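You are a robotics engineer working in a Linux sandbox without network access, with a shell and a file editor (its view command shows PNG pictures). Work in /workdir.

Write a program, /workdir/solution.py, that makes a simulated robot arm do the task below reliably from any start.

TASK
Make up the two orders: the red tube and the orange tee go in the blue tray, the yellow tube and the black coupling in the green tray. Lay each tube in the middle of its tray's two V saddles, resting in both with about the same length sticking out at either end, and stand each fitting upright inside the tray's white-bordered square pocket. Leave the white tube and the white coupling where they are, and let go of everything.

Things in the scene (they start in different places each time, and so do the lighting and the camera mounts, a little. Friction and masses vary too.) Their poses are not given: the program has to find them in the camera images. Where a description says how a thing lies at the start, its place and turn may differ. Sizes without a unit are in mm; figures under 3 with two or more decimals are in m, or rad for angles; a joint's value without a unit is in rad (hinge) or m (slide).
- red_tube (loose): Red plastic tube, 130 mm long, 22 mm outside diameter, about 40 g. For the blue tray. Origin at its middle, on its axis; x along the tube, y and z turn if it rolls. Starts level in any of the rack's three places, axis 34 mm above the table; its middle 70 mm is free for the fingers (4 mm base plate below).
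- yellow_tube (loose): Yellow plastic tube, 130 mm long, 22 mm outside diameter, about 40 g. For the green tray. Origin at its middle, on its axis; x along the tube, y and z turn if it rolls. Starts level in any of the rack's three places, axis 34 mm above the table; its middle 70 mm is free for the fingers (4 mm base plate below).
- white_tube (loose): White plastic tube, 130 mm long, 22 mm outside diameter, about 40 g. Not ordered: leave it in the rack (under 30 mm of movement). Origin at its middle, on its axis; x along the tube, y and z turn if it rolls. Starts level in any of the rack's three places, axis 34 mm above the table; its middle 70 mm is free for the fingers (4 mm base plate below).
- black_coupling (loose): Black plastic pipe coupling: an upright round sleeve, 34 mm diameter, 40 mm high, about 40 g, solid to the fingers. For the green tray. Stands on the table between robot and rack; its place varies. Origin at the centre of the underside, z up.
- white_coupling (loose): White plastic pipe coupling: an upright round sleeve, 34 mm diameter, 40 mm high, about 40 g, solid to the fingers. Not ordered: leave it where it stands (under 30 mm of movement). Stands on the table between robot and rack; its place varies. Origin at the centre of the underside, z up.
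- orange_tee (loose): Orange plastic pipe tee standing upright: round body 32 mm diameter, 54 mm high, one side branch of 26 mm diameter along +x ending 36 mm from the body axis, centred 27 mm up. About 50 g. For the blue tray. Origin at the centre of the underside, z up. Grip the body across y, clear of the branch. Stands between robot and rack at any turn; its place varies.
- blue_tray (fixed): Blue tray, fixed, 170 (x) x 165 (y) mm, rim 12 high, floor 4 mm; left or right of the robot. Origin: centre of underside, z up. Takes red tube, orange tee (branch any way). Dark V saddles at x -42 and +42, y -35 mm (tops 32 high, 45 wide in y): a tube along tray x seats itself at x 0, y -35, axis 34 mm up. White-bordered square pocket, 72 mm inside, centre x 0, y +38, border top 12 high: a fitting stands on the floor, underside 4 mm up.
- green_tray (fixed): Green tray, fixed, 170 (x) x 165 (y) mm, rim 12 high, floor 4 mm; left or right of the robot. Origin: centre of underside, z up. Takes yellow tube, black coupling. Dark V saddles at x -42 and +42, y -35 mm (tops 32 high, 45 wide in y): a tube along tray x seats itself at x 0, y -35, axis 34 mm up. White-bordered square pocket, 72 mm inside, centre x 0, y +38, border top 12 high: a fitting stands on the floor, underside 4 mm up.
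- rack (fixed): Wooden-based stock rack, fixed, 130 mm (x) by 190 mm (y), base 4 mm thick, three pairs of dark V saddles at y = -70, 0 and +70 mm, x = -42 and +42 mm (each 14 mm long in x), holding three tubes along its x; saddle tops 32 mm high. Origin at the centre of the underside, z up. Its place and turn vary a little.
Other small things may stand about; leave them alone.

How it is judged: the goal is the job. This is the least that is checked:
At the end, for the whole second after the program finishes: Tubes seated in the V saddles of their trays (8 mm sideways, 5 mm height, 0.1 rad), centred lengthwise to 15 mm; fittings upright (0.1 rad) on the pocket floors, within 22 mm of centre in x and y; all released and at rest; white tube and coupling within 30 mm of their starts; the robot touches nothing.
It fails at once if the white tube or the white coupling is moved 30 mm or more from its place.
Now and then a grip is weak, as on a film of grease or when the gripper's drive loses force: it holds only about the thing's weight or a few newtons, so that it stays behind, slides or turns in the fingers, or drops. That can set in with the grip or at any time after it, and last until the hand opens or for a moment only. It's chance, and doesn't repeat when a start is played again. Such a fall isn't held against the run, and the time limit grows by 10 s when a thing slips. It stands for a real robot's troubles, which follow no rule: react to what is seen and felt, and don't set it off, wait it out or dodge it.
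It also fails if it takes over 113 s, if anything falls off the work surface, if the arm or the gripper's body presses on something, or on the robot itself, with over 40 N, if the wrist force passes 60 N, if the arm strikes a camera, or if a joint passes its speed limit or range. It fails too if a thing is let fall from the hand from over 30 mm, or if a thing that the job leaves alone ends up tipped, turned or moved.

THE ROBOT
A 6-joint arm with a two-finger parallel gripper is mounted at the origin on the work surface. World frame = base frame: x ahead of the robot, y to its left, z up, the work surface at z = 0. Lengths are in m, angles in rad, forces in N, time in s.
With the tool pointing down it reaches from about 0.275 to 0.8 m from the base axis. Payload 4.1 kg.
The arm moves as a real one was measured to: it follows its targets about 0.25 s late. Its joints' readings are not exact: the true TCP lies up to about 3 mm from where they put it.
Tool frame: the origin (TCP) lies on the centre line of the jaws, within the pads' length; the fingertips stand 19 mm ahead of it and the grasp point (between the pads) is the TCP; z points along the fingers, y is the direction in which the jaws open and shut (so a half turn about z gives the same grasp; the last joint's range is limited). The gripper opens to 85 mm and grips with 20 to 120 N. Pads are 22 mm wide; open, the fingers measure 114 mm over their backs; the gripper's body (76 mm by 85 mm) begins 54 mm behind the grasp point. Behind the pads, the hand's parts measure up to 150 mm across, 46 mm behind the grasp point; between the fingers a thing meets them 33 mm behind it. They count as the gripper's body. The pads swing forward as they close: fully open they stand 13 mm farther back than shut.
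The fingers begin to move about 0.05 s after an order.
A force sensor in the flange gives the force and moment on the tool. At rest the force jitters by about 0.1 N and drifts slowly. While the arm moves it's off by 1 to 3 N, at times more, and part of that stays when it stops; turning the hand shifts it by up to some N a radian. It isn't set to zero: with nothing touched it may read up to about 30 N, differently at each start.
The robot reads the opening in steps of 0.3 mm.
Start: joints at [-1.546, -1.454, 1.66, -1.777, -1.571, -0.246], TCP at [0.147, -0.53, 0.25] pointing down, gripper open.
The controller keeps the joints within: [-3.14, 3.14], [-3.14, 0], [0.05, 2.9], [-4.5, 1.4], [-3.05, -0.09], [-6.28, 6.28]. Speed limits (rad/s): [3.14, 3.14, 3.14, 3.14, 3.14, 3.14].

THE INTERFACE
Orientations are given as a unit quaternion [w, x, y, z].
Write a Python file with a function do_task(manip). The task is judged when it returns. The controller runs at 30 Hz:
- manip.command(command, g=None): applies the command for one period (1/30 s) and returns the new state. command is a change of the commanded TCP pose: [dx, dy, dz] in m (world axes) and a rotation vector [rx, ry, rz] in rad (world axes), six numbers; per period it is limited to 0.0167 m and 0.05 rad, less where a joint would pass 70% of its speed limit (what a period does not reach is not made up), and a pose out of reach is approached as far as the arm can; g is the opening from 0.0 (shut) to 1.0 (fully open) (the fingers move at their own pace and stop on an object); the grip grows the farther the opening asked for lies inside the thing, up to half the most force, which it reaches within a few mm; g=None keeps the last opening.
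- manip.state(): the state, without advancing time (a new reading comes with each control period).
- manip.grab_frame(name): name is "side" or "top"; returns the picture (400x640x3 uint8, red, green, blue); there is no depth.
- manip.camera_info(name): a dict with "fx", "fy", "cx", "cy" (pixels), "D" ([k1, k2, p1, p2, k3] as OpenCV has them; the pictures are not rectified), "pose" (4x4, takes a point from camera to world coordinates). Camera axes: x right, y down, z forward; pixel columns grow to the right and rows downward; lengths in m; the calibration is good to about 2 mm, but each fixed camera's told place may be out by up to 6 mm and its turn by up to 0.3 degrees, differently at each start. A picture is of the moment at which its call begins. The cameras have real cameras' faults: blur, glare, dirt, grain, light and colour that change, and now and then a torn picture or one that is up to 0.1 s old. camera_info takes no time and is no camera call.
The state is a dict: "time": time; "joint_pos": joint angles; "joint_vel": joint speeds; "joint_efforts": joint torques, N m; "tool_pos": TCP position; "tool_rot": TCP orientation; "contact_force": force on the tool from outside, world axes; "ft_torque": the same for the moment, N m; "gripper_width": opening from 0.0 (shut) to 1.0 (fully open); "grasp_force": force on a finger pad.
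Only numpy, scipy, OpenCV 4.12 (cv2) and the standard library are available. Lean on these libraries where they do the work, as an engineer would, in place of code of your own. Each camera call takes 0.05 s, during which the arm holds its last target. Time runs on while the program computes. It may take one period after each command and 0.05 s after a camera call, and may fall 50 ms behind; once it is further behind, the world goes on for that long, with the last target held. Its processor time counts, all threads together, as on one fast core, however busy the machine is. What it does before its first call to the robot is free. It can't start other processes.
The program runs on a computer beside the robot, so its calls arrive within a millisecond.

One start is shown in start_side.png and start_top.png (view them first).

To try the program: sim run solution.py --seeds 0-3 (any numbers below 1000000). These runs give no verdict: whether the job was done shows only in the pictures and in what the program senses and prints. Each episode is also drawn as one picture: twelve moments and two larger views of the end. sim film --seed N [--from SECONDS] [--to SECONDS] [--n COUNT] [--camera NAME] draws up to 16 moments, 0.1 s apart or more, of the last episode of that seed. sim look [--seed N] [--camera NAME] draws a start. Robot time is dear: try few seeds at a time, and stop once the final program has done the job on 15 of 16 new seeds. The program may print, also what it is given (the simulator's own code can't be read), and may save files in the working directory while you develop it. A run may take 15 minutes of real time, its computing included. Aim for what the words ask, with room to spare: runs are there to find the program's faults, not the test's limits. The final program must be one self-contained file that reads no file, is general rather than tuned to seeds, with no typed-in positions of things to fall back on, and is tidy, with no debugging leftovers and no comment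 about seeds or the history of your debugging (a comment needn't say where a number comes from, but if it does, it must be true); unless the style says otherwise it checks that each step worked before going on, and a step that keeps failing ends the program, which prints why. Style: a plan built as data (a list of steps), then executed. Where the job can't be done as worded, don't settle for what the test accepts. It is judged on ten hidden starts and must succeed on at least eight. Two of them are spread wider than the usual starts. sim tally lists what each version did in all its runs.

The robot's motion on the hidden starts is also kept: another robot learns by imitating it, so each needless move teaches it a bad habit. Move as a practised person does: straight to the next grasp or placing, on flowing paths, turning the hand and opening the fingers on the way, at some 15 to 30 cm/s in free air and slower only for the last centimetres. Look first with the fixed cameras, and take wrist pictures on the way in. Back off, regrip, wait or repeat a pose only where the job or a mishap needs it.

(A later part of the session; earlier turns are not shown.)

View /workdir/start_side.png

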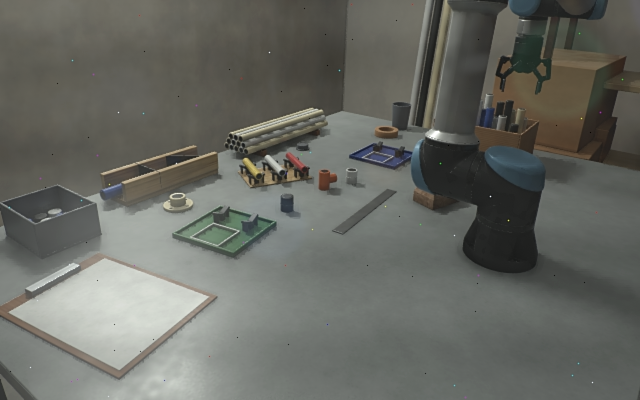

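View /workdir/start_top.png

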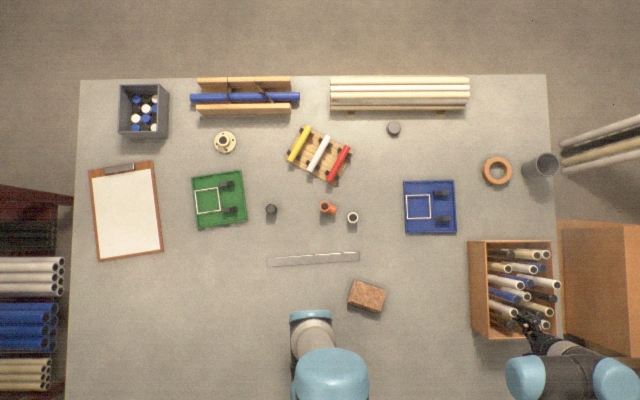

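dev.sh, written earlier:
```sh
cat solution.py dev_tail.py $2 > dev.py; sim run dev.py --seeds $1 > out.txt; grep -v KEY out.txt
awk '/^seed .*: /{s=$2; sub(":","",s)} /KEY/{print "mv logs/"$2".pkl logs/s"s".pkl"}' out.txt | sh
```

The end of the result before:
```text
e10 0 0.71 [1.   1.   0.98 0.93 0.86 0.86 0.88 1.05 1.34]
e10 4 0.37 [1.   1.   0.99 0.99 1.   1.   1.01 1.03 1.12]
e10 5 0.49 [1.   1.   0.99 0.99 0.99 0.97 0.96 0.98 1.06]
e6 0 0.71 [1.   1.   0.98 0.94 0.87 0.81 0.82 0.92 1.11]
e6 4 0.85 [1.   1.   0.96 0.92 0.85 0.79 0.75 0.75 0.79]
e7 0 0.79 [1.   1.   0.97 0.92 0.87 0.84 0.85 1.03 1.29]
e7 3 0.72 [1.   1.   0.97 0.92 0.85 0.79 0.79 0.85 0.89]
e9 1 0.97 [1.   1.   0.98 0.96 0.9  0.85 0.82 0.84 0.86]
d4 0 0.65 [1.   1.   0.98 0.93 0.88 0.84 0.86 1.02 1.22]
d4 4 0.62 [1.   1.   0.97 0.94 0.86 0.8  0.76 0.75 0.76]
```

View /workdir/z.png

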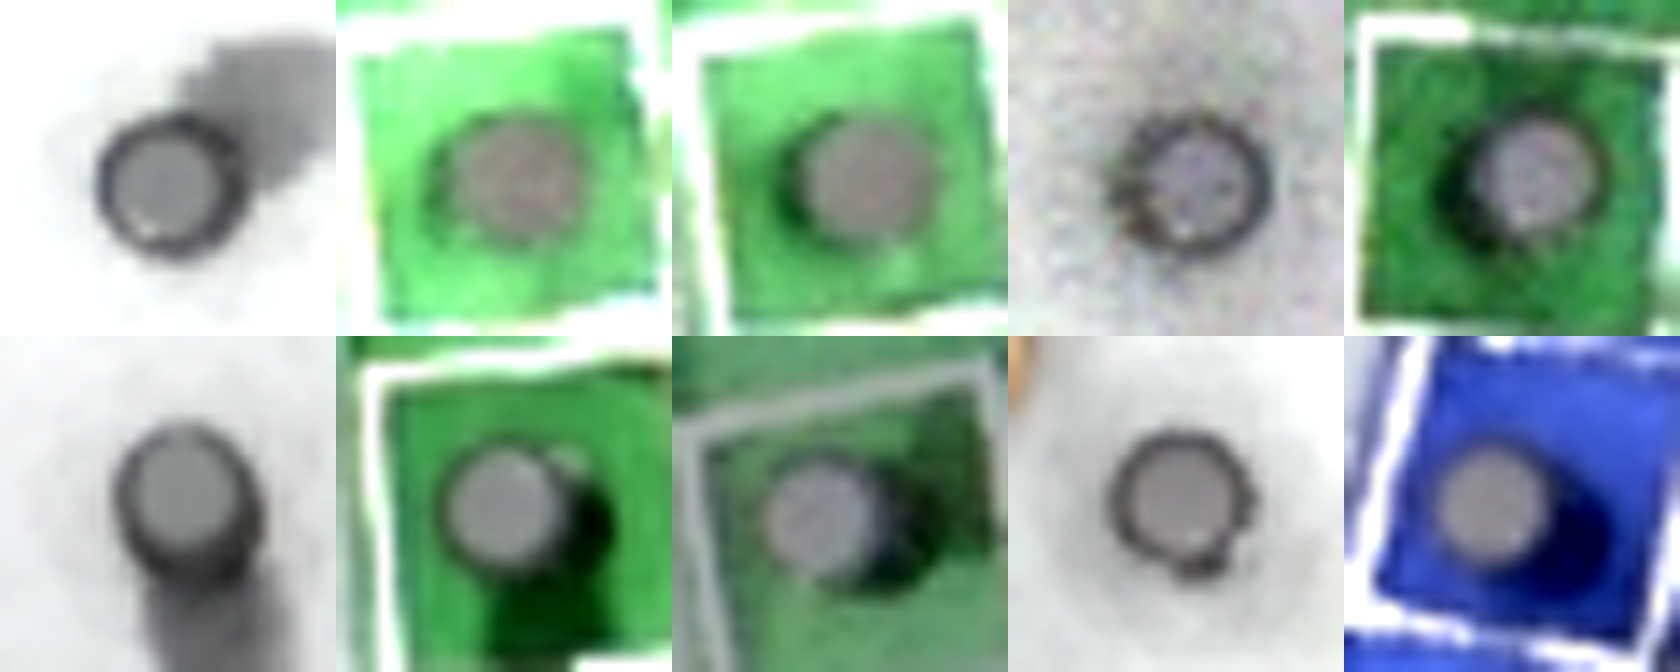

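```bash
cd /workdir; python3 - <<'E'
from ed import *
rep('''        grey = view.rgb.mean(axis=2)
        bore = min(ring(grey, 0.012), ring(grey, 0.0135)) < 0.955 * ring(grey, 0.005)''','''        grey = cv2.cvtColor(view.rgb, cv2.COLOR_RGB2GRAY)
        bore = ring(grey, 0.012) < 0.955 * ring(grey, 0.005)''')
E
python3 ts.py | head -1
sed "s/^FLIP=.*/FLIP=['black_coupling']/" hook3.py > hook4.py; cat >> hook4.py <<'E'
_pl=Job.place;DONE=[]
def _p(self,step):
    if step.name=='red_tube' and not DONE:
        DONE.append(1);d=self.scene['blue_tray'].rot.apply([0,-.0825-.0135+.035,0])
        step=replace(step,pos=step.pos+d,result=replace(step.result,pos=step.result.pos+d))
    return _pl(self,step)
Job.place=_p
E
sh dev.sh 56-56 hook4.py;  cp logs/s56.pkl logs/e56.pkl; python3 fr.py logs/e56.pkl 0 2 3 4 -2 -1
```

View /workdir/z.png

```text
Counter({('orange_tee', np.float64(1.0)): 72, ('black_coupling', np.float64(1.0)): 68, ('black_coupling', np.float64(-1.0)): 4})
seed 56: stopped at 23.89 s: the force at the wrist passed 60 N (23.89 s, 1.39 s of it while the program computed)
  peaks (forces smoothed over 0.04 s; joint_speed as a share of its limit): {'wrist_N': 64.83, 'joint_speed': 0.5}
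  printed:
    4.9 pick orange_tee dF [-1.4  1.   6.9] grip 59 w 30.6 bias [0. 0. 0.]
    7.7 place orange_tee dF [-5.5 -2.7 16.6] grip 16 w 31.5 dz -0.4 gmin 16
    10.6 pick red_tube dF [-4.4  4.2  8.2] grip 27 w 21.0 bias [-1.3  4.9  0. ]
    11.1 place red_tube dF [ 3.1 -2.7 -5.5] grip 4 w 21.7 dz 4.4 gmin 58
    place red_tube: it slipped out of the fingers
       relocate red_tube [618.7  86.4  34.3] axis [96.9 24.5  0.4] off [  87.2 -110.8    0.3]
    12.2 recover red_tube dF [-2.9 -1.3 -0.5] grip 0 w 9.9 bias [-1.3  4.9  0. ]
    16.0 pick red_tube dF [-1.5 -4.7  7.9] grip 14 w 21.3 bias [-1.3  4.9  0. ]
    18.2 place red_tube dF [-9.8 -2.3 17.1] grip 26 w 21.0 dz 0.6 gmin 58
    20.8 pick black_coupling dF [ 4.8  1.5 11.3] grip 58 w 27.4 bias [-1.3  4.9  0. ]
    23.9 place black_coupling dF [-11.1  -3.   53.3] grip 53 w 27.7 dz 14.4 gmin 56
seed 56 drawn, picture: /workdir/pics/film_88_56.png
1 run
cp: cannot stat 'logs/s56.pkl': No such file or directory
Traceback (most recent call last):
  File "/workdir/fr.py", line 2, in <module>
    log,fr,info,sc=pickle.load(open(sys.argv[1],'rb'));T=[]
                               ~~~~^^^^^^^^^^^^^^^^^^
FileNotFoundError: [Errno 2] No such file or directory: 'logs/e56.pkl'
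```

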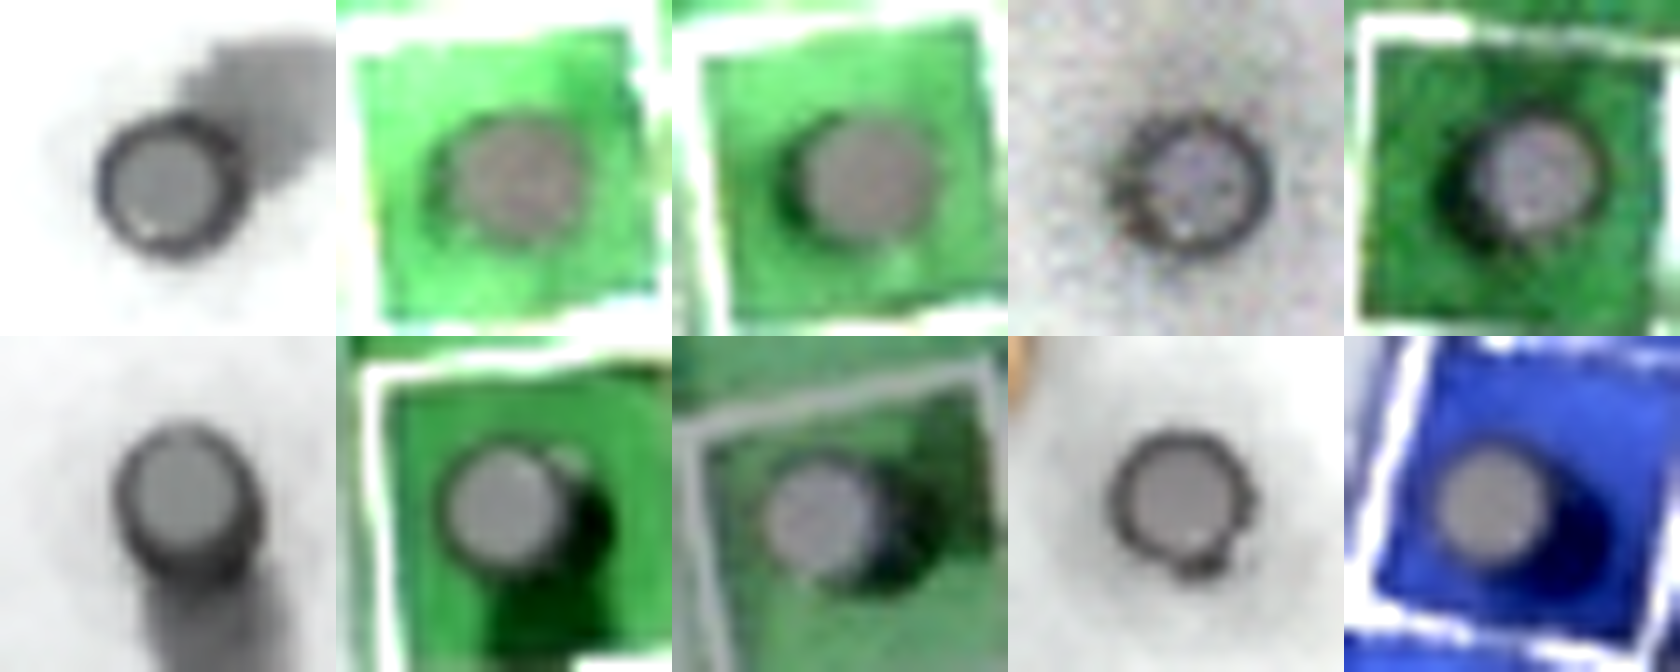

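```bash
cd /workdir; python3 - <<'E'
from ed import *
between("        for _ in arm.sweep(step.pos - 0.004","            off = arm.tcp",'''        motion = arm.sweep(step.pos - 0.004 * Z, step.rot, np.vstack([hand_corners(step.width), held]),
                           self.obstacles(step.name) + headroom * Z, 0.045,
                           [(0.036, 0.025 if step.name in self.strayed else 0.05), (0.007, 0.012)])
        for period, _ in enumerate(motion):
''')
between('''            if aside < 0.035 and''',"            if aside < 0.012",'''            if aside < 0.06 and period % 5 == 0:
                arm.ease_grip()
''')
rep("    def empty(self",'''    def ease_grip(self):
        """Lighten the grip by a step, so that the thing yields in the fingers when it touches down."""
        force = self.state["grasp_force"]
        if force > 50 and self.jaws < self.opening - 0.001:
            self.jaws = self.opening + 0.0008
        elif force > 19 and self.jaws >= self.opening - 0.001:
            self.jaws += (force - 12) / GRIP_STIFFNESS

    def empty(self''')
rep("BUMP = 15.0 ","GRIP_STIFFNESS = 42000.0                    # most pad force per m of opening asked for\nBUMP = 15.0 ")
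rep('''; tells whether it is held firmly."""''',''', until the fingers press hard or stop."""')
rep('''        return self.state["grasp_force"] > 15 and abs(self.opening - width) < 0.008
''','')
rep('''            if self.arm.grip(step.width):
                return
            if self.arm.empty(step.width):
                raise StepFailed("the fingers closed on nothing")
''','''            self.arm.grip(step.width)
            if abs(self.arm.opening - step.width) > 0.0055:
                raise StepFailed(f"the fingers closed to {self.arm.opening * 1000:.0f} mm, not {step.width * 1000:.0f}")
            if self.arm.state["grasp_force"] > 15:
                return
''')
E
cat > v56.py <<'E'
from tp import *
T=[]
for s in map(int,sys.argv[1:]):
    j=V.Job(M(pickle.load(open(f'data/s{s}.pkl','rb'))));t=j.scene['black_coupling'];R=[];print(s,t.pos,t.shadow,V.top_sign(j.first_views,t))
    for v in j.first_views:
        b=v.camera.project(t.pos).astype(int)-24;im=cv2.resize((v.rgb[b[1]:b[1]+48,b[0]:b[0]+48,::-1].clip(0,1.3)/1.3)*255,None,fx=6,fy=6,interpolation=cv2.INTER_CUBIC).clip(0,255).astype(np.uint8);R.append(im.copy())
        for l,p in V.outlines(v.camera,t,V.MODELS[t.kind][0]):
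            if l[1]!='bore':cv2.polylines(im,[np.round(((p-b+.5)*6-.5)*16).astype(np.int32)],True,(255,0,255),1,cv2.LINE_AA,4)
        R.append(im)
    T.append(np.vstack(R))
cv2.imwrite('z56.png',np.hstack(T))
E
python3 v56.py 56 34 23 28 55 62
```

View /workdir/z56.png

```text
56 [0.4683618  0.06291045 0.02      ] [-0.5663119   0.41144968  0.        ] -1.0
34 [ 0.40813197 -0.12516528  0.02      ] [-0.41144968  0.5663119   0.        ] 1.0
23 [ 0.57962066 -0.18671696  0.02      ] [-0.5663119   0.41144968  0.        ] -1.0
28 [0.40640707 0.21397218 0.02      ] [-0.5663119   0.41144968  0.        ] 1.0
55 [0.50495229 0.0009015  0.02      ] [ 0.41144968 -0.5663119   0.        ] 1.0
62 [ 0.50215596 -0.05893044  0.02      ] [-0.17633558  0.2427051   0.        ] 1.0
  File "<stdin>", line 32
    ''')
    ^
SyntaxError: unterminated triple-quoted string literal (detected at line 32)
```

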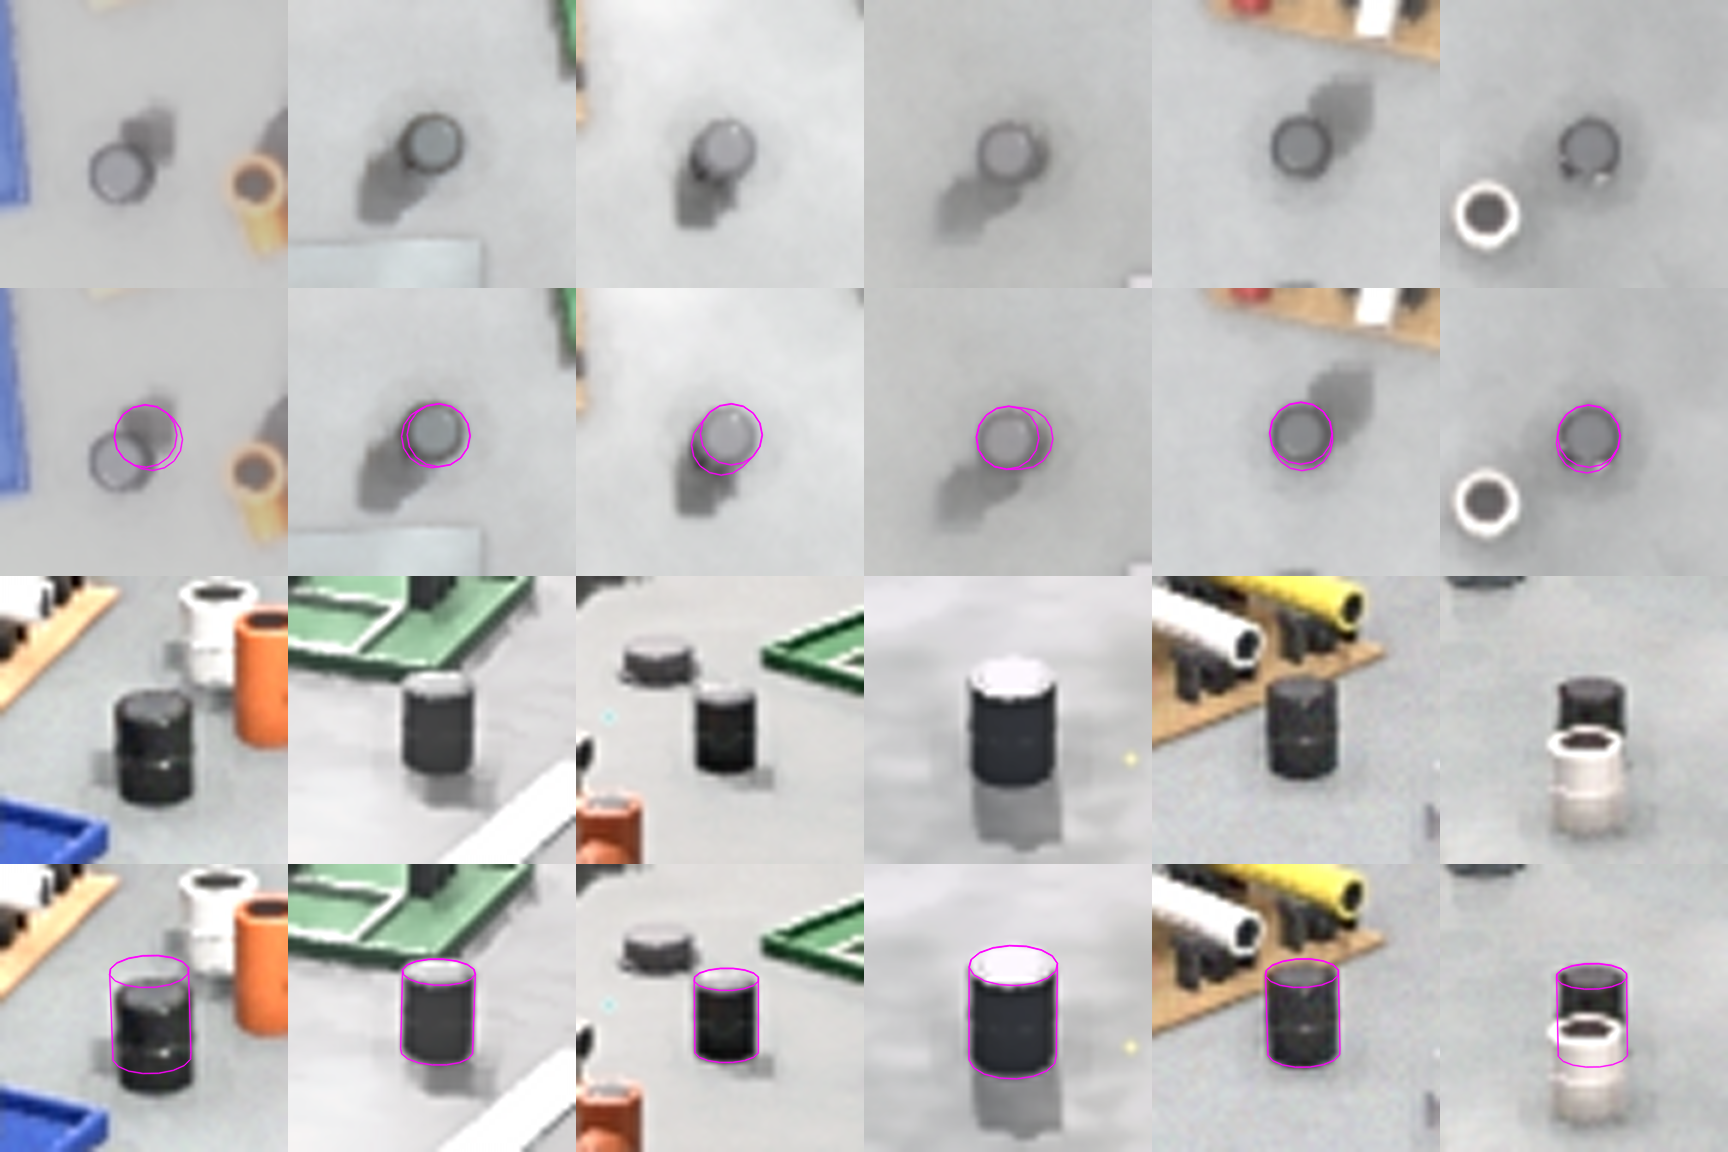

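```bash
cd /workdir; python3 - <<'E'
from ed import *
between("        for _ in arm.sweep(step.pos - 0.004","            off = arm.tcp",'''        motion = arm.sweep(step.pos - 0.004 * Z, step.rot, np.vstack([hand_corners(step.width), held]),
                           self.obstacles(step.name) + headroom * Z, 0.045,
                           [(0.036, 0.025 if step.name in self.strayed else 0.05), (0.007, 0.012)])
        for period, _ in enumerate(motion):
''')
between('''            if aside < 0.035 and''',"            if aside < 0.012",'''            if aside < 0.06 and period % 5 == 0:
                arm.ease_grip()
''')
rep("    def empty(self",'''    def ease_grip(self):
        """Lighten the grip by a step, so that the thing yields in the fingers when it touches down."""
        force = self.state["grasp_force"]
        if force > 50 and self.jaws < self.opening - 0.001:
            self.jaws = self.opening + 0.0008
        elif force > 19 and self.jaws >= self.opening - 0.001:
            self.jaws += (force - 12) / GRIP_STIFFNESS

    def empty(self''')
rep("BUMP = 15.0 ","GRIP_STIFFNESS = 45000.0                    # most pad force per m of opening asked for\nBUMP = 15.0 ")
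rep("; tells whether it is held firmly.",", until the fingers press hard or stop.")
rep('''        return self.state["grasp_force"] > 15 and abs(self.opening - width) < 0.008
''','')
rep('''            if self.arm.grip(step.width):
                return
            if self.arm.empty(step.width):
                raise StepFailed("the fingers closed on nothing")
''','''            self.arm.grip(step.width)
            if abs(self.arm.opening - step.width) > 0.0055:
                raise StepFailed(f"the fingers closed to {self.arm.opening * 1000:.0f} mm, not {step.width * 1000:.0f}")
            if self.arm.state["grasp_force"] > 15:
                return
''')
between("def find_light","def spun",'''def find_light(top, fittings, scene):
    """The way shadows fall, judged from those of standing fittings."""
    options = [turn(k * np.pi / 10).apply(length * X) for k in range(20) for length in (0.3, 0.75)]
    costs = 0
    for fitting in fittings:
        patch = Patch(top, [fitting], scene, margin=7)
        costs += np.array([patch.cost(replace(fitting, shadow=shadow)) for shadow in options])
    return options[np.argmin(costs)]


''')
rep('find_light(top, scene["white_coupling"], known)','find_light(top, [scene["orange_tee"], scene["white_coupling"]], known)')
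rep('''    require(score, 0.015, "black_coupling")
    return thing
''','''    require(score, 0.015, "black_coupling")
    # A second opinion that starts from the side view alone, where the shadow does not mislead.
    rival = fit([side], likeliest([side], along_sight(replace(thing, shadow=None), side.camera), scene), scene, SLIDE)
    rival = fit(views, replace(rival, shadow=find_light(top, [rival], scene)), scene, SLIDE)
    return fit(views, likeliest(views, [thing, rival], scene, margin=5), scene, SLIDE)
''')
between('''    for name in ("orange_tee", "white_coupling", "black_coupling"):''',"    loose = ",'''    tee, white = (replace(scene[name], shadow=shadow) for name in ("orange_tee", "white_coupling"))
    scene[tee.name] = fit(views, likeliest(views, spun(tee), known), known, PLANAR)
    scene[white.name] = fit(views, white, known, SLIDE)
''')
E
cat > xc.py <<'E'
from tp import *
from multiprocessing import Pool
def f(s):
    t0=time.process_time();j=V.Job(M(pickle.load(open(f'data/s{s}.pkl','rb'))));t0=time.process_time()-t0;sc=j.scene.values();o=[]
    for n in('black_coupling','orange_tee','white_coupling'):
        t=j.scene[n];o+=[np.linalg.norm(V.fit([v],t,sc,V.SLIDE).pos-t.pos)*1e3 for v in j.first_views]+[V.Patch(v,[t],sc).explained(t) for v in j.first_views]
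    return o+[t0]
np.set_printoptions(precision=2,suppress=True,linewidth=200)
r=np.array(Pool(4).map(f,range(72)));print('max',r.max(0),r.argmax(0));print('min',r.min(0),r.argmin(0));print(np.median(r,0),r[56])
E
python3 xc.py
cat > hook5.py <<'E'
_pl=Job.place
def _p(self,step):
    try: return _pl(self,replace(step,pos=step.pos-(.018 if 'tube' in step.name else .024)*Z,result=step.result))
    except StepFailed as e:
        if 'early' not in str(e): raise
Job.place=_p
E
sh dev.sh 2-2 hook5.py; sh dev.sh 56-56 hook4.py;  cp logs/s56.pkl logs/e56.pkl
```

```text
max [3.04 5.89 0.91 0.93 1.61 4.33 0.86 0.87 0.67 4.31 0.94 0.85 1.38] [34 55 54 28 34 32 18 55 56 47 14 57 14]
min [0.05 0.14 0.62 0.71 0.02 0.14 0.67 0.26 0.02 0.19 0.71 0.05 0.96] [63  2 34 25 65 65 71 29 31 31 56 29 21]
[0.67 1.18 0.81 0.84 0.4  1.07 0.81 0.72 0.11 1.93 0.91 0.56 1.13] [0.87 1.68 0.72 0.83 0.92 1.04 0.78 0.79 0.67 1.94 0.71 0.58 1.06]
seed 2: ran (27.11 s, 1.41 s of it while the program computed)
  peaks (forces smoothed over 0.04 s; joint_speed as a share of its limit): {'wrist_N': 40.27, 'joint_speed': 0.5}
  printed:
    5.0 pick orange_tee dF [-1.9 -1.2  4.7] grip 59 w 30.6 bias [0. 0. 0.]
    the orange_tee bumped into something
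    the orange_tee bumped into something
    8.9 place orange_tee dF [-9.5  0.3 24.6] grip 18 w 31.5 dz 21.6 gmin 2
    12.2 pick red_tube dF [ 7.2 13.3 -8.3] grip 0 w 28.3 bias [-0.7 -3.6  0. ]
    14.3 place red_tube dF [-12.7  -8.8  30.6] grip 19 w 21.3 dz 17.5 gmin 58
    16.4 pick black_coupling dF [-5.8 -1.6 14.3] grip 59 w 32.5 bias [-0.7 -3.6  0. ]
    19.3 place black_coupling dF [-8.2  6.1 27.2] grip 18 w 33.4 dz 22.6 gmin 59
    22.0 pick yellow_tube dF [ -6.3 -15.1   8.9] grip 13 w 21.3 bias [-0.7 -3.6  0. ]
    24.3 place yellow_tube dF [-6.   8.6 30.1] grip 20 w 21.3 dz 16.5 gmin 58
       confirm red_tube [1.0, 1.0] [-1.1  0.4  0. ] yaw -0.00
       confirm yellow_tube [0.0, 1.0] [1.1 0.1 0. ] yaw 0.01
       confirm orange_tee [1.0, 1.0] [-16.   -8.3   0. ] yaw -0.52
       confirm black_coupling [1.0, 1.0] [ 1.9 -1.   0. ] yaw 0.00
    25.3 inspect orders dF [ 0.5 -1.8  1.3] grip 0 w 42.0 bias [-0.7 -3.6  0. ]
    Both orders are made up.
seed 2 drawn, picture: /workdir/pics/film_89_2.png
1 run
seed 56: ran (20.97 s, 1.77 s of it while the program computed)
  peaks (forces smoothed over 0.04 s; joint_speed as a share of its limit): {'wrist_N': 27.84, 'joint_speed': 0.5}
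  printed:
    4.9 pick orange_tee dF [-1.   0.   6.4] grip 59 w 30.6 bias [0. 0. 0.]
    7.8 place orange_tee dF [-5.7 -3.2 16.4] grip 16 w 31.5 dz -0.4 gmin 15
    10.7 pick red_tube dF [-4.1  3.2  9. ] grip 27 w 21.0 bias [-1.3  4.9  0. ]
    13.4 place red_tube dF [0.1 0.5 0.8] grip 0 w 31.9 dz -3.8 gmin 17
    place red_tube: it was not felt to touch down
       relocate red_tube [525.2 126.2  14.1] axis [99.5 10.   1. ] off [ -1.7 -61.6 -19.9]
       relocate red_tube [525.3 126.2  14.1] axis [99.5 10.   0.9] off [ -1.6 -61.6 -19.9]
    14.9 recover red_tube dF [ 0.9 -0.2 -1.4] grip 0 w 42.0 bias [-1.3  4.9  0. ]
    19.4 pick red_tube dF [-10.    0.3  31.9] grip 22 w 10.8 bias [-1.3  4.9  0. ]
    19.4 pick red_tube dF [-10.    0.3  31.9] grip 22 w 10.8 bias [-1.3  4.9  0. ]
    drag red_tube: the fingers closed to 10 mm, not 22
    recover red_tube: the hand bumped into something
    recover red_tube: the hand bumped into something
    Stopped: recover red_tube keeps failing: the hand bumped into something
seed 56 drawn, picture: /workdir/pics/film_90_56.png
1 run
```

```bash
cd /workdir; python3 pl.py 2 7.1 8.9; echo; python3 pl.py 56 18.4 20.2;  python3 rl.py e56:1:red; cp z.png z56.png
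```

View /workdir/z56.png

```text
7.11 place ora [495.0 117.7 161.1] v262 c270 [0.0 0.0 0.0] g20.0 w30.6 f67.6
7.14 place ora [494.6 126.5 160.7] v264 c270 [ 1.6 -0.4 -0.3] g20.0 w30.6 f67.6
7.17 place ora [494.3 135.3 160.2] v265 c270 [-0.4 -0.1 -1.4] g20.0 w30.6 f67.6
7.21 place ora [493.9 144.2 159.6] v266 c270 [-0.3 -0.2 -0.7] g20.0 w30.6 f67.6
7.24 place ora [493.6 153.0 159.0] v267 c270 [-0.6 -1.0 -0.5] g20.0 w30.6 f67.6
7.28 place ora [493.3 161.9 158.3] v268 c270 [-0.7 -2.5  0.5] g20.0 w30.6 f67.6
7.31 place ora [492.9 170.8 157.5] v268 c270 [-1.1 -0.7 -0.9] g20.0 w30.6 f67.6
7.34 place ora [492.6 179.7 156.8] v268 c270 [-2.9 -0.0 -1.4] g20.0 w30.6 f67.6
7.38 place ora [492.2 188.6 156.0] v269 c270 [-1.8 -0.2 -0.4] g20.0 w30.6 f67.6
7.41 place ora [491.9 197.6 155.2] v269 c270 [-1.2 -2.0 -1.6] g20.0 w30.6 f67.6
7.44 place ora [491.5 206.5 154.4] v269 c270 [-1.3 -1.6 -1.2] g20.0 w30.6 f67.6
7.47 place ora [491.1 215.4 153.6] v269 c270 [-0.7 -1.6 -0.7] g20.0 w30.6 f67.6
7.51 place ora [490.8 224.3 152.8] v269 c270 [ 0.3 -0.9 -2.4] g20.0 w30.6 f67.6
7.54 place ora [490.4 233.3 152.0] v269 c270 [-1.4 -0.1 -1.4] g20.0 w30.6 f67.6
7.58 place ora [490.1 242.2 151.2] v269 c270 [ 0.6 -1.1 -0.4] g20.0 w30.6 f67.6
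7.61 place ora [489.7 251.2 150.4] v270 c270 [-0.5 -1.2  0.4] g20.0 w30.6 f67.6
7.64 place ora [489.4 260.1 149.5] v269 c270 [-0.6 -1.0 -0.7] g20.0 w30.6 f67.6
7.67 place ora [489.0 269.0 148.7] v270 c270 [-0.2 -1.4 -0.9] g20.0 w30.6 f67.6
7.71 place ora [488.7 278.0 147.9] v270 c270 [-1.3 -0.9 -2.2] g20.0 w30.6 f67.6
7.74 place ora [488.3 286.9 147.0] v270 c271 [-0.9 -1.0 -2.1] g20.0 w30.6 f67.6
7.78 place ora [488.0 295.8 146.0] v270 c271 [-2.0  1.0 -2.4] g20.0 w30.6 f67.6
7.81 place ora [487.6 304.8 144.9] v270 c269 [-2.8 -1.4 -0.6] g20.0 w30.6 f67.6
7.84 place ora [487.3 313.6 143.6] v270 c263 [-2.9 -2.8 -2.6] g20.0 w30.6 f67.6
7.88 place ora [486.9 322.5 142.1] v269 c244 [-2.0 -1.4 -0.8] g20.0 w30.6 f67.6
7.91 place ora [486.6 331.3 140.4] v268 c212 [-2.4 -1.5 -0.6] g20.0 w30.6 f67.6
7.94 place ora [486.2 339.9 138.4] v266 c176 [-2.3 -0.4 -1.0] g20.0 w30.6 f67.6
7.97 place ora [485.9 348.2 136.0] v260 c149 [-2.0 -0.1 -0.3] g20.0 w30.6 f67.6
8.01 place ora [485.5 356.1 133.3] v250 c135 [-1.0  0.5  0.5] g20.0 w30.6 f67.6
8.04 place ora [485.1 363.3 130.3] v235 c133 [-1.5  1.8 -0.5] g20.0 w30.6 f67.6
8.07 place ora [484.7 369.7 126.9] v217 c141 [-2.1  1.0  0.5] g20.0 w30.6 f67.6
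8.11 place ora [484.3 375.2 123.4] v197 c161 [0.4 0.7 0.8] g31.4 w30.6 f67.6
8.14 place ora [484.0 379.7 119.6] v178 c190 [-1.3  0.6 -0.5] g31.4 w31.2 f26.7
8.18 place ora [483.7 383.3 115.5] v162 c225 [-1.4  0.3 -0.8] g31.4 w31.5 f15.9
8.21 place ora [483.5 386.1 111.3] v152 c252 [-1.9  0.5 -1.1] g31.4 w31.5 f15.0
8.24 place ora [483.3 388.0 106.6] v153 c255 [-1.4  0.9 -1.1] g31.4 w31.5 f14.9
8.28 place ora [483.3 389.4 101.5] v158 c223 [-1.5  0.1 -0.3] g31.4 w31.5 f14.9
8.31 place ora [483.3 390.4  95.9] v171 c170 [-1.3  0.6 -1.6] g31.4 w31.5 f14.9
8.34 place ora [483.3 391.1  89.8] v184 c119 [-1.5  0.3 -0.4] g31.4 w31.5 f14.9
8.38 place ora [483.2 391.6  83.4] v192 c80 [-1.5  0.0 -1.6] g31.4 w31.5 f14.9
8.41 place ora [483.2 391.8  77.0] v191 c51 [-0.1 -0.3 -1.7] g31.4 w31.5 f14.9
8.44 place ora [483.1 392.0  71.0] v181 c28 [ 0.2 -1.2 -2.1] g31.4 w31.5 f14.9
8.47 place ora [483.0 392.1  65.5] v166 c15 [ 0.2 -1.3 -0.9] g31.4 w31.5 f14.9
8.51 place ora [482.9 392.2  60.6] v147 c17 [-1.2 -0.3 -2.4] g31.4 w31.5 f14.9
8.54 place ora [482.8 392.2  56.4] v126 c29 [-0.3 -0.1 -2.6] g31.4 w31.5 f14.9
8.57 place ora [482.7 392.3  52.8] v106 c41 [-0.7 -0.9 -3.1] g31.4 w31.5 f14.9
8.61 place ora [482.7 392.3  49.9] v89 c48 [-0.8 -0.7 -2.3] g31.4 w31.5 f14.9
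8.64 place ora [482.7 392.3  47.4] v74 c50 [-0.1 -1.2 -1.6] g31.4 w31.5 f14.9
8.68 place ora [482.6 392.3  45.1] v68 c50 [-0.9  0.5 -1.4] g31.4 w31.5 f14.9
8.71 place ora [482.6 392.4  43.1] v62 c50 [-0.9 -0.5 -2.5] g31.4 w31.5 f14.9
8.74 place ora [482.6 392.4  41.2] v57 c50 [-0.0 -0.3 -2.0] g31.4 w31.5 f14.9
8.78 place ora [482.6 392.4  39.3] v56 c50 [-0.9 -0.8 -1.6] g31.4 w31.5 f14.9
8.81 place ora [482.6 392.4  37.6] v51 c50 [-6.8 -1.2 21.0] g31.4 w31.5 f16.8
8.84 place ora [482.9 392.8  36.6] v33 c403 [-10.7   0.0  22.2] g52.0 w31.5 f17.5
8.88 place ora [482.9 393.0  35.3] v39 c0 [-0.2  0.7 -0.2] g52.0 w32.8 f0.0

18.41 pick red_ [524.0 131.1  43.6] v30 c30 [0.0 0.0 0.0] g42.0 w42.0 f0.0
18.44 pick red_ [524.0 131.1  42.6] v30 c27 [-0.4  0.4 -0.2] g42.0 w42.0 f0.0
18.48 pick red_ [524.0 131.1  41.6] v30 c19 [-0.9  0.6 -0.2] g42.0 w42.0 f0.0
18.51 pick red_ [524.0 131.1  40.6] v30 c4 [ 0.0 -0.1 -0.1] g42.0 w42.0 f0.0
18.54 pick red_ [524.0 131.1  39.7] v29 c11 [-0.5  0.0 -0.3] g42.0 w42.0 f0.0
18.57 pick red_ [524.0 131.1  38.8] v27 c15 [-0.5 -0.1 -0.7] g42.0 w42.0 f0.0
18.61 pick red_ [524.0 131.1  38.0] v23 c9 [-0.9  0.3 -0.5] g42.0 w42.0 f0.0
18.64 pick red_ [524.0 131.1  37.4] v18 c3 [-0.9 -0.0 -0.7] g42.0 w42.0 f0.0
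18.68 pick red_ [524.0 131.1  37.0] v13 c2 [-0.9 -0.1 -0.5] g42.0 w42.0 f0.0
18.71 pick red_ [524.0 131.1  36.7] v9 c0 [-0.8 -0.8  0.1] g40.5 w42.0 f0.0
18.74 pick red_ [524.0 131.1  36.5] v6 c0 [-0.7 -0.5 -0.2] g39.0 w41.1 f0.0
18.77 pick red_ [524.0 131.1  36.4] v4 c0 [-0.5 -0.4 -0.1] g37.5 w39.5 f0.0
18.81 pick red_ [524.0 131.1  36.3] v2 c0 [-0.6 -0.2  0.1] g36.0 w38.2 f0.0
18.84 pick red_ [524.0 131.1  36.2] v2 c0 [-0.5 -0.2 -0.1] g34.5 w36.6 f0.0
18.88 pick red_ [524.0 131.1  36.2] v1 c0 [-0.5 -0.1 -0.3] g33.0 w35.0 f0.0
18.91 pick red_ [524.0 131.1  36.2] v1 c0 [-0.5  0.2 -0.1] g31.5 w33.4 f0.0
18.94 pick red_ [524.0 131.1  36.1] v1 c0 [-0.8  0.1 -0.3] g30.0 w32.2 f0.0
18.98 pick red_ [524.0 131.1  36.1] v0 c0 [-0.7 -0.3 -0.3] g28.5 w30.6 f0.0
19.01 pick red_ [524.0 131.1  36.1] v0 c0 [-0.8 -0.0 -0.1] g27.0 w29.0 f0.0
19.04 pick red_ [524.0 131.1  36.1] v0 c0 [-0.9 -0.1 -0.2] g25.5 w27.7 f0.0
19.07 pick red_ [524.0 131.1  36.1] v0 c0 [-0.8  0.1 -0.2] g24.0 w26.1 f0.0
19.11 pick red_ [524.0 131.1  36.1] v0 c0 [-0.8 -0.3 -0.4] g22.5 w24.5 f0.0
19.14 pick red_ [524.0 131.1  36.1] v0 c0 [-0.7 -0.0 -0.3] g10.0 w23.3 f0.0
19.18 pick red_ [524.0 131.1  36.1] v0 c0 [-1.0 -0.2 -0.2] g10.0 w21.0 f0.0
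19.21 pick red_ [524.0 131.1  36.1] v0 c0 [-1.0  0.8  1.3] g10.0 w16.6 f0.8
19.24 pick red_ [524.1 131.2  36.2] v6 c0 [-5.6  1.0 17.3] g10.0 w12.1 f27.5
19.27 pick red_ [524.3 131.2  36.6] v12 c0 [-10.7   0.0  31.6] g10.0 w10.8 f21.8
19.31 pick red_ [524.5 131.2  37.1] v18 c0 [-12.8   0.0  28.1] g10.0 w10.2 f18.0
19.34 pick red_ [524.6 131.2  37.3] v5 c0 [-11.8   0.0  25.6] g10.0 w10.2 f17.0
19.38 pick red_ [524.5 131.2  37.3] v1 c0 [-11.4  -0.3  24.5] g10.0 w10.2 f16.7
19.41 pick red_ [524.5 131.2  37.3] v0 c0 [-11.3  -0.2  24.4] g10.0 w10.2 f16.6
19.44 recover r [524.5 131.2  37.3] v0 c0 [-11.2  -0.4  24.4] g30.2 w10.2 f16.5
19.48 recover r [524.5 131.2  37.3] v0 c0 [-0.2  1.8  8.3] g30.2 w11.8 f5.3
19.51 recover r [524.5 131.2  37.0] v9 c0 [0.2 0.6 0.6] g30.2 w16.2 f0.4
19.54 recover r [524.2 131.2  36.6] v16 c0 [-0.1  0.5 -0.7] g30.2 w21.0 f0.0
19.57 recover r [524.1 131.1  36.3] v8 c9 [-0.5  0.5 -0.2] g30.2 w26.1 f0.0
19.61 recover r [524.0 131.1  36.2] v4 c28 [-0.7  0.3 -0.3] g30.2 w29.6 f0.0
19.64 recover r [524.0 131.1  36.2] v1 c8 [-0.9  0.4 -0.3] g30.2 w30.3 f0.0
19.68 recover r [524.0 131.1  36.2] v2 c13 [-0.4  0.2 -0.2] g30.2 w30.3 f0.0
e56:1:red [525.2 126.2  14.1] [99.5 10.   1. ] [99.5 10.   1. ] 0.24s
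```

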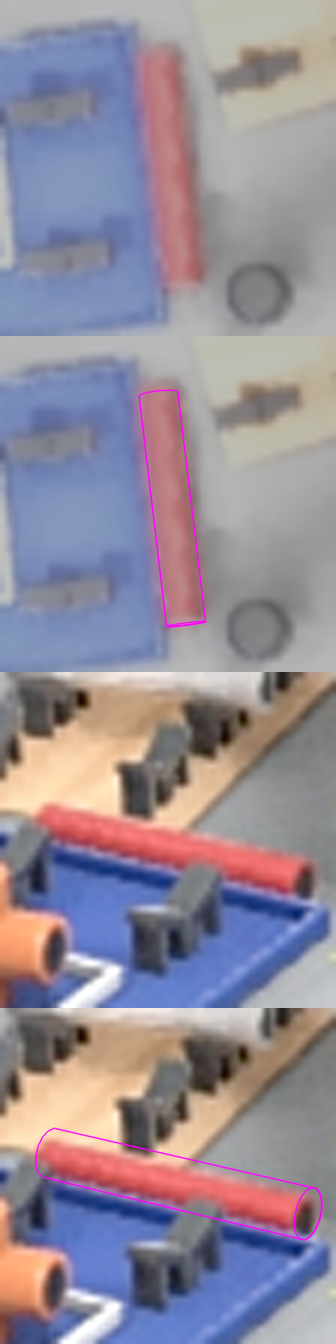

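```bash
cd /workdir; python3 pl.py 2 4.9 6.9; sim film --seed 2 --from 5.0 --to 6.7 --n 9 --camera side; cp $(ls -t pics/part*_2.png | head -1) z56.png
```

View /workdir/z56.png

```text
4.91 pick oran [498.4 -63.4  35.2] v3 c0 [0.0 0.0 0.0] g20.0 w44.3 f0.3
4.94 pick oran [498.4 -63.4  35.2] v2 c0 [-0.2 -0.4  0.3] g20.0 w39.5 f0.3
4.97 pick oran [498.4 -63.4  35.1] v1 c0 [-0.4 -0.5  0.0] g20.0 w34.4 f0.3
5.01 pick oran [498.5 -63.5  35.2] v3 c0 [-1.7  0.2  4.4] g20.0 w30.6 f59.0
5.04 place ora [498.5 -63.5  35.3] v4 c6 [-1.9  0.9  4.5] g20.0 w30.6 f58.8
5.08 place ora [498.5 -63.5  35.3] v0 c11 [-1.6  1.0  5.0] g20.0 w30.6 f58.8
5.11 place ora [498.5 -63.5  35.3] v0 c39 [-1.2  0.6  4.2] g20.0 w30.6 f58.8
5.14 place ora [498.5 -63.5  35.3] v1 c77 [-0.5  0.6  2.7] g20.0 w30.6 f58.9
5.17 place ora [498.5 -63.4  35.4] v3 c117 [ 0.6  0.8 -1.1] g20.0 w30.6 f59.2
5.21 place ora [498.4 -63.4  35.6] v8 c148 [ 0.0  0.3 -1.3] g20.0 w30.6 f59.2
5.24 place ora [498.3 -63.3  36.3] v20 c164 [-0.1  0.7 -1.6] g20.0 w30.6 f59.2
5.28 place ora [498.3 -63.3  37.5] v36 c171 [ 0.4  0.6 -1.4] g20.0 w31.2 f18.6
5.31 place ora [498.3 -63.1  39.3] v55 c178 [ 0.0  0.8 -2.7] g20.0 w31.5 f6.0
5.34 place ora [498.3 -62.7  41.8] v74 c196 [-0.1  0.1 -1.4] g20.0 w31.9 f2.0
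5.38 place ora [498.3 -62.0  44.7] v90 c225 [-0.4  0.8 -2.1] g20.0 w30.6 f59.3
5.41 place ora [498.3 -60.6  47.9] v105 c258 [-0.7  0.9 -1.2] g20.0 w30.6 f59.2
5.44 place ora [498.4 -58.6  51.3] v119 c288 [-0.5  0.0 -1.1] g20.0 w30.6 f59.2
5.47 place ora [498.4 -55.7  54.7] v135 c309 [ 0.4 -1.0 -1.3] g20.0 w30.6 f59.2
5.51 place ora [498.4 -51.9  58.1] v153 c313 [-1.7 -0.8 -1.3] g20.0 w30.6 f59.2
5.54 place ora [498.3 -47.1  61.3] v174 c303 [-1.3 -0.9  0.1] g20.0 w30.6 f59.2
5.58 place ora [498.2 -41.3  64.4] v196 c287 [-0.9  0.6 -0.4] g20.0 w30.6 f59.2
5.61 place ora [498.2 -34.7  67.1] v215 c277 [-0.4  0.4 -0.1] g20.0 w30.6 f59.2
5.64 place ora [498.1 -27.4  69.6] v231 c273 [ 0.3  1.1 -0.8] g20.0 w30.6 f59.2
5.67 place ora [497.9 -19.6  71.7] v243 c271 [ 1.0 -0.7 -1.2] g20.0 w30.6 f59.2
5.71 place ora [497.7 -11.4  73.4] v251 c271 [ 1.7 -0.7 -0.5] g20.0 w30.6 f59.2
5.74 place ora [497.6  -3.3  75.0] v247 c270 [ -9.0 -28.8  21.9] g20.0 w30.6 f62.1
5.78 place ora [497.4   3.1  76.9] v202 c480 [-26.0 -44.4  41.2] g20.0 w30.6 f68.5
5.81 place ora [497.3  11.1  78.2] v242 c9 [ -9.7 -23.9  20.3] g20.0 w30.6 f66.7
5.84 place ora [497.6  19.0  79.2] v240 c14 [ -6.3 -14.2  29.1] g20.0 w30.6 f69.6
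5.88 place ora [497.8  24.5  80.2] v169 c42 [ -2.6 -23.7  31.7] g20.0 w30.6 f70.3
5.91 place ora [497.7  28.9  80.8] v132 c74 [ -1.3 -11.8  22.6] g20.0 w30.6 f70.4
5.94 place ora [497.4  32.3  81.1] v104 c111 [  1.6 -11.0  19.3] g20.0 w30.6 f70.2
5.97 place ora [497.2  35.1  81.5] v83 c150 [ 3.1 -6.0 12.0] g20.0 w30.6 f68.8
6.01 place ora [497.0  37.2  82.2] v68 c180 [ 7.6 -8.7  9.8] g20.0 w30.6 f68.5
6.04 place ora [496.8  38.8  83.4] v60 c480 [ 6.0 -5.2  6.9] g20.0 w30.6 f68.3
6.08 place ora [496.3  40.2  84.9] v63 c13 [ 1.2 -0.6  2.6] g20.0 w30.6 f67.9
6.11 place ora [495.9  41.1  85.9] v43 c19 [-0.6  1.2  0.3] g20.0 w30.6 f67.6
6.14 place ora [495.8  41.1  86.3] v12 c51 [-0.5  0.4 -0.2] g20.0 w30.6 f67.6
6.17 place ora [495.8  40.9  86.3] v9 c75 [ 0.0  0.6 -0.3] g20.0 w30.6 f67.6
6.21 place ora [495.9  40.4  86.4] v13 c99 [ 0.2  0.3 -1.2] g20.0 w30.6 f67.6
6.24 place ora [496.0  40.0  86.6] v14 c138 [ 0.5  0.1 -1.5] g20.0 w30.6 f67.6
6.28 place ora [496.1  39.6  87.1] v21 c182 [ 0.6 -0.5 -2.0] g20.0 w30.6 f67.6
6.31 place ora [496.2  39.3  88.1] v32 c213 [ 0.6  0.3 -2.2] g20.0 w30.6 f67.6
6.34 place ora [496.3  39.0  89.8] v50 c234 [-0.0  1.2 -2.3] g20.0 w30.6 f67.6
6.38 place ora [496.3  38.7  92.2] v72 c246 [-0.1  1.3 -2.3] g20.0 w30.6 f67.6
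6.41 place ora [496.5  38.5  95.4] v97 c237 [-0.2  0.3 -2.5] g20.0 w30.6 f67.6
6.44 place ora [496.6  38.3  99.4] v121 c199 [ 0.4  0.8 -1.6] g20.0 w30.6 f67.6
6.47 place ora [496.7  38.2 104.2] v144 c146 [ 0.7  1.1 -1.6] g20.0 w30.6 f67.6
6.51 place ora [496.9  38.1 109.6] v161 c105 [ 0.3 -0.0 -0.9] g20.0 w30.6 f67.6
6.54 place ora [497.1  38.0 115.2] v169 c97 [ 1.8  0.2 -1.0] g20.0 w30.6 f67.6
6.58 place ora [497.3  38.0 120.9] v170 c119 [ 1.0  0.2 -2.2] g20.0 w30.6 f67.6
6.61 place ora [497.4  38.2 126.3] v162 c151 [-0.0 -0.3 -2.1] g20.0 w30.6 f67.6
6.64 place ora [497.4  38.7 131.3] v151 c184 [-0.6 -0.1 -1.5] g20.0 w30.6 f67.6
6.67 place ora [497.4  39.6 135.9] v141 c218 [-0.1 -0.6 -1.6] g20.0 w30.6 f67.6
6.71 place ora [497.3  41.2 140.1] v134 c253 [ 1.7 -0.1 -2.0] g20.0 w30.6 f67.6
6.74 place ora [497.2  43.4 143.9] v133 c283 [ 1.7 -0.3 -0.9] g20.0 w30.6 f67.6
6.78 place ora [497.1  46.6 147.4] v140 c305 [ 0.6 -0.0 -1.0] g20.0 w30.6 f67.6
6.81 place ora [496.9  50.6 150.5] v153 c313 [ 2.1 -0.0  0.9] g20.0 w30.6 f67.6
6.84 place ora [496.8  55.6 153.2] v171 c306 [ 1.5 -0.5 -0.2] g20.0 w30.6 f67.6
6.88 place ora [496.6  61.5 155.5] v191 c290 [ 1.1 -1.0  1.6] g20.0 w30.6 f67.6
picture: /workdir/pics/part_3_2.png
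```

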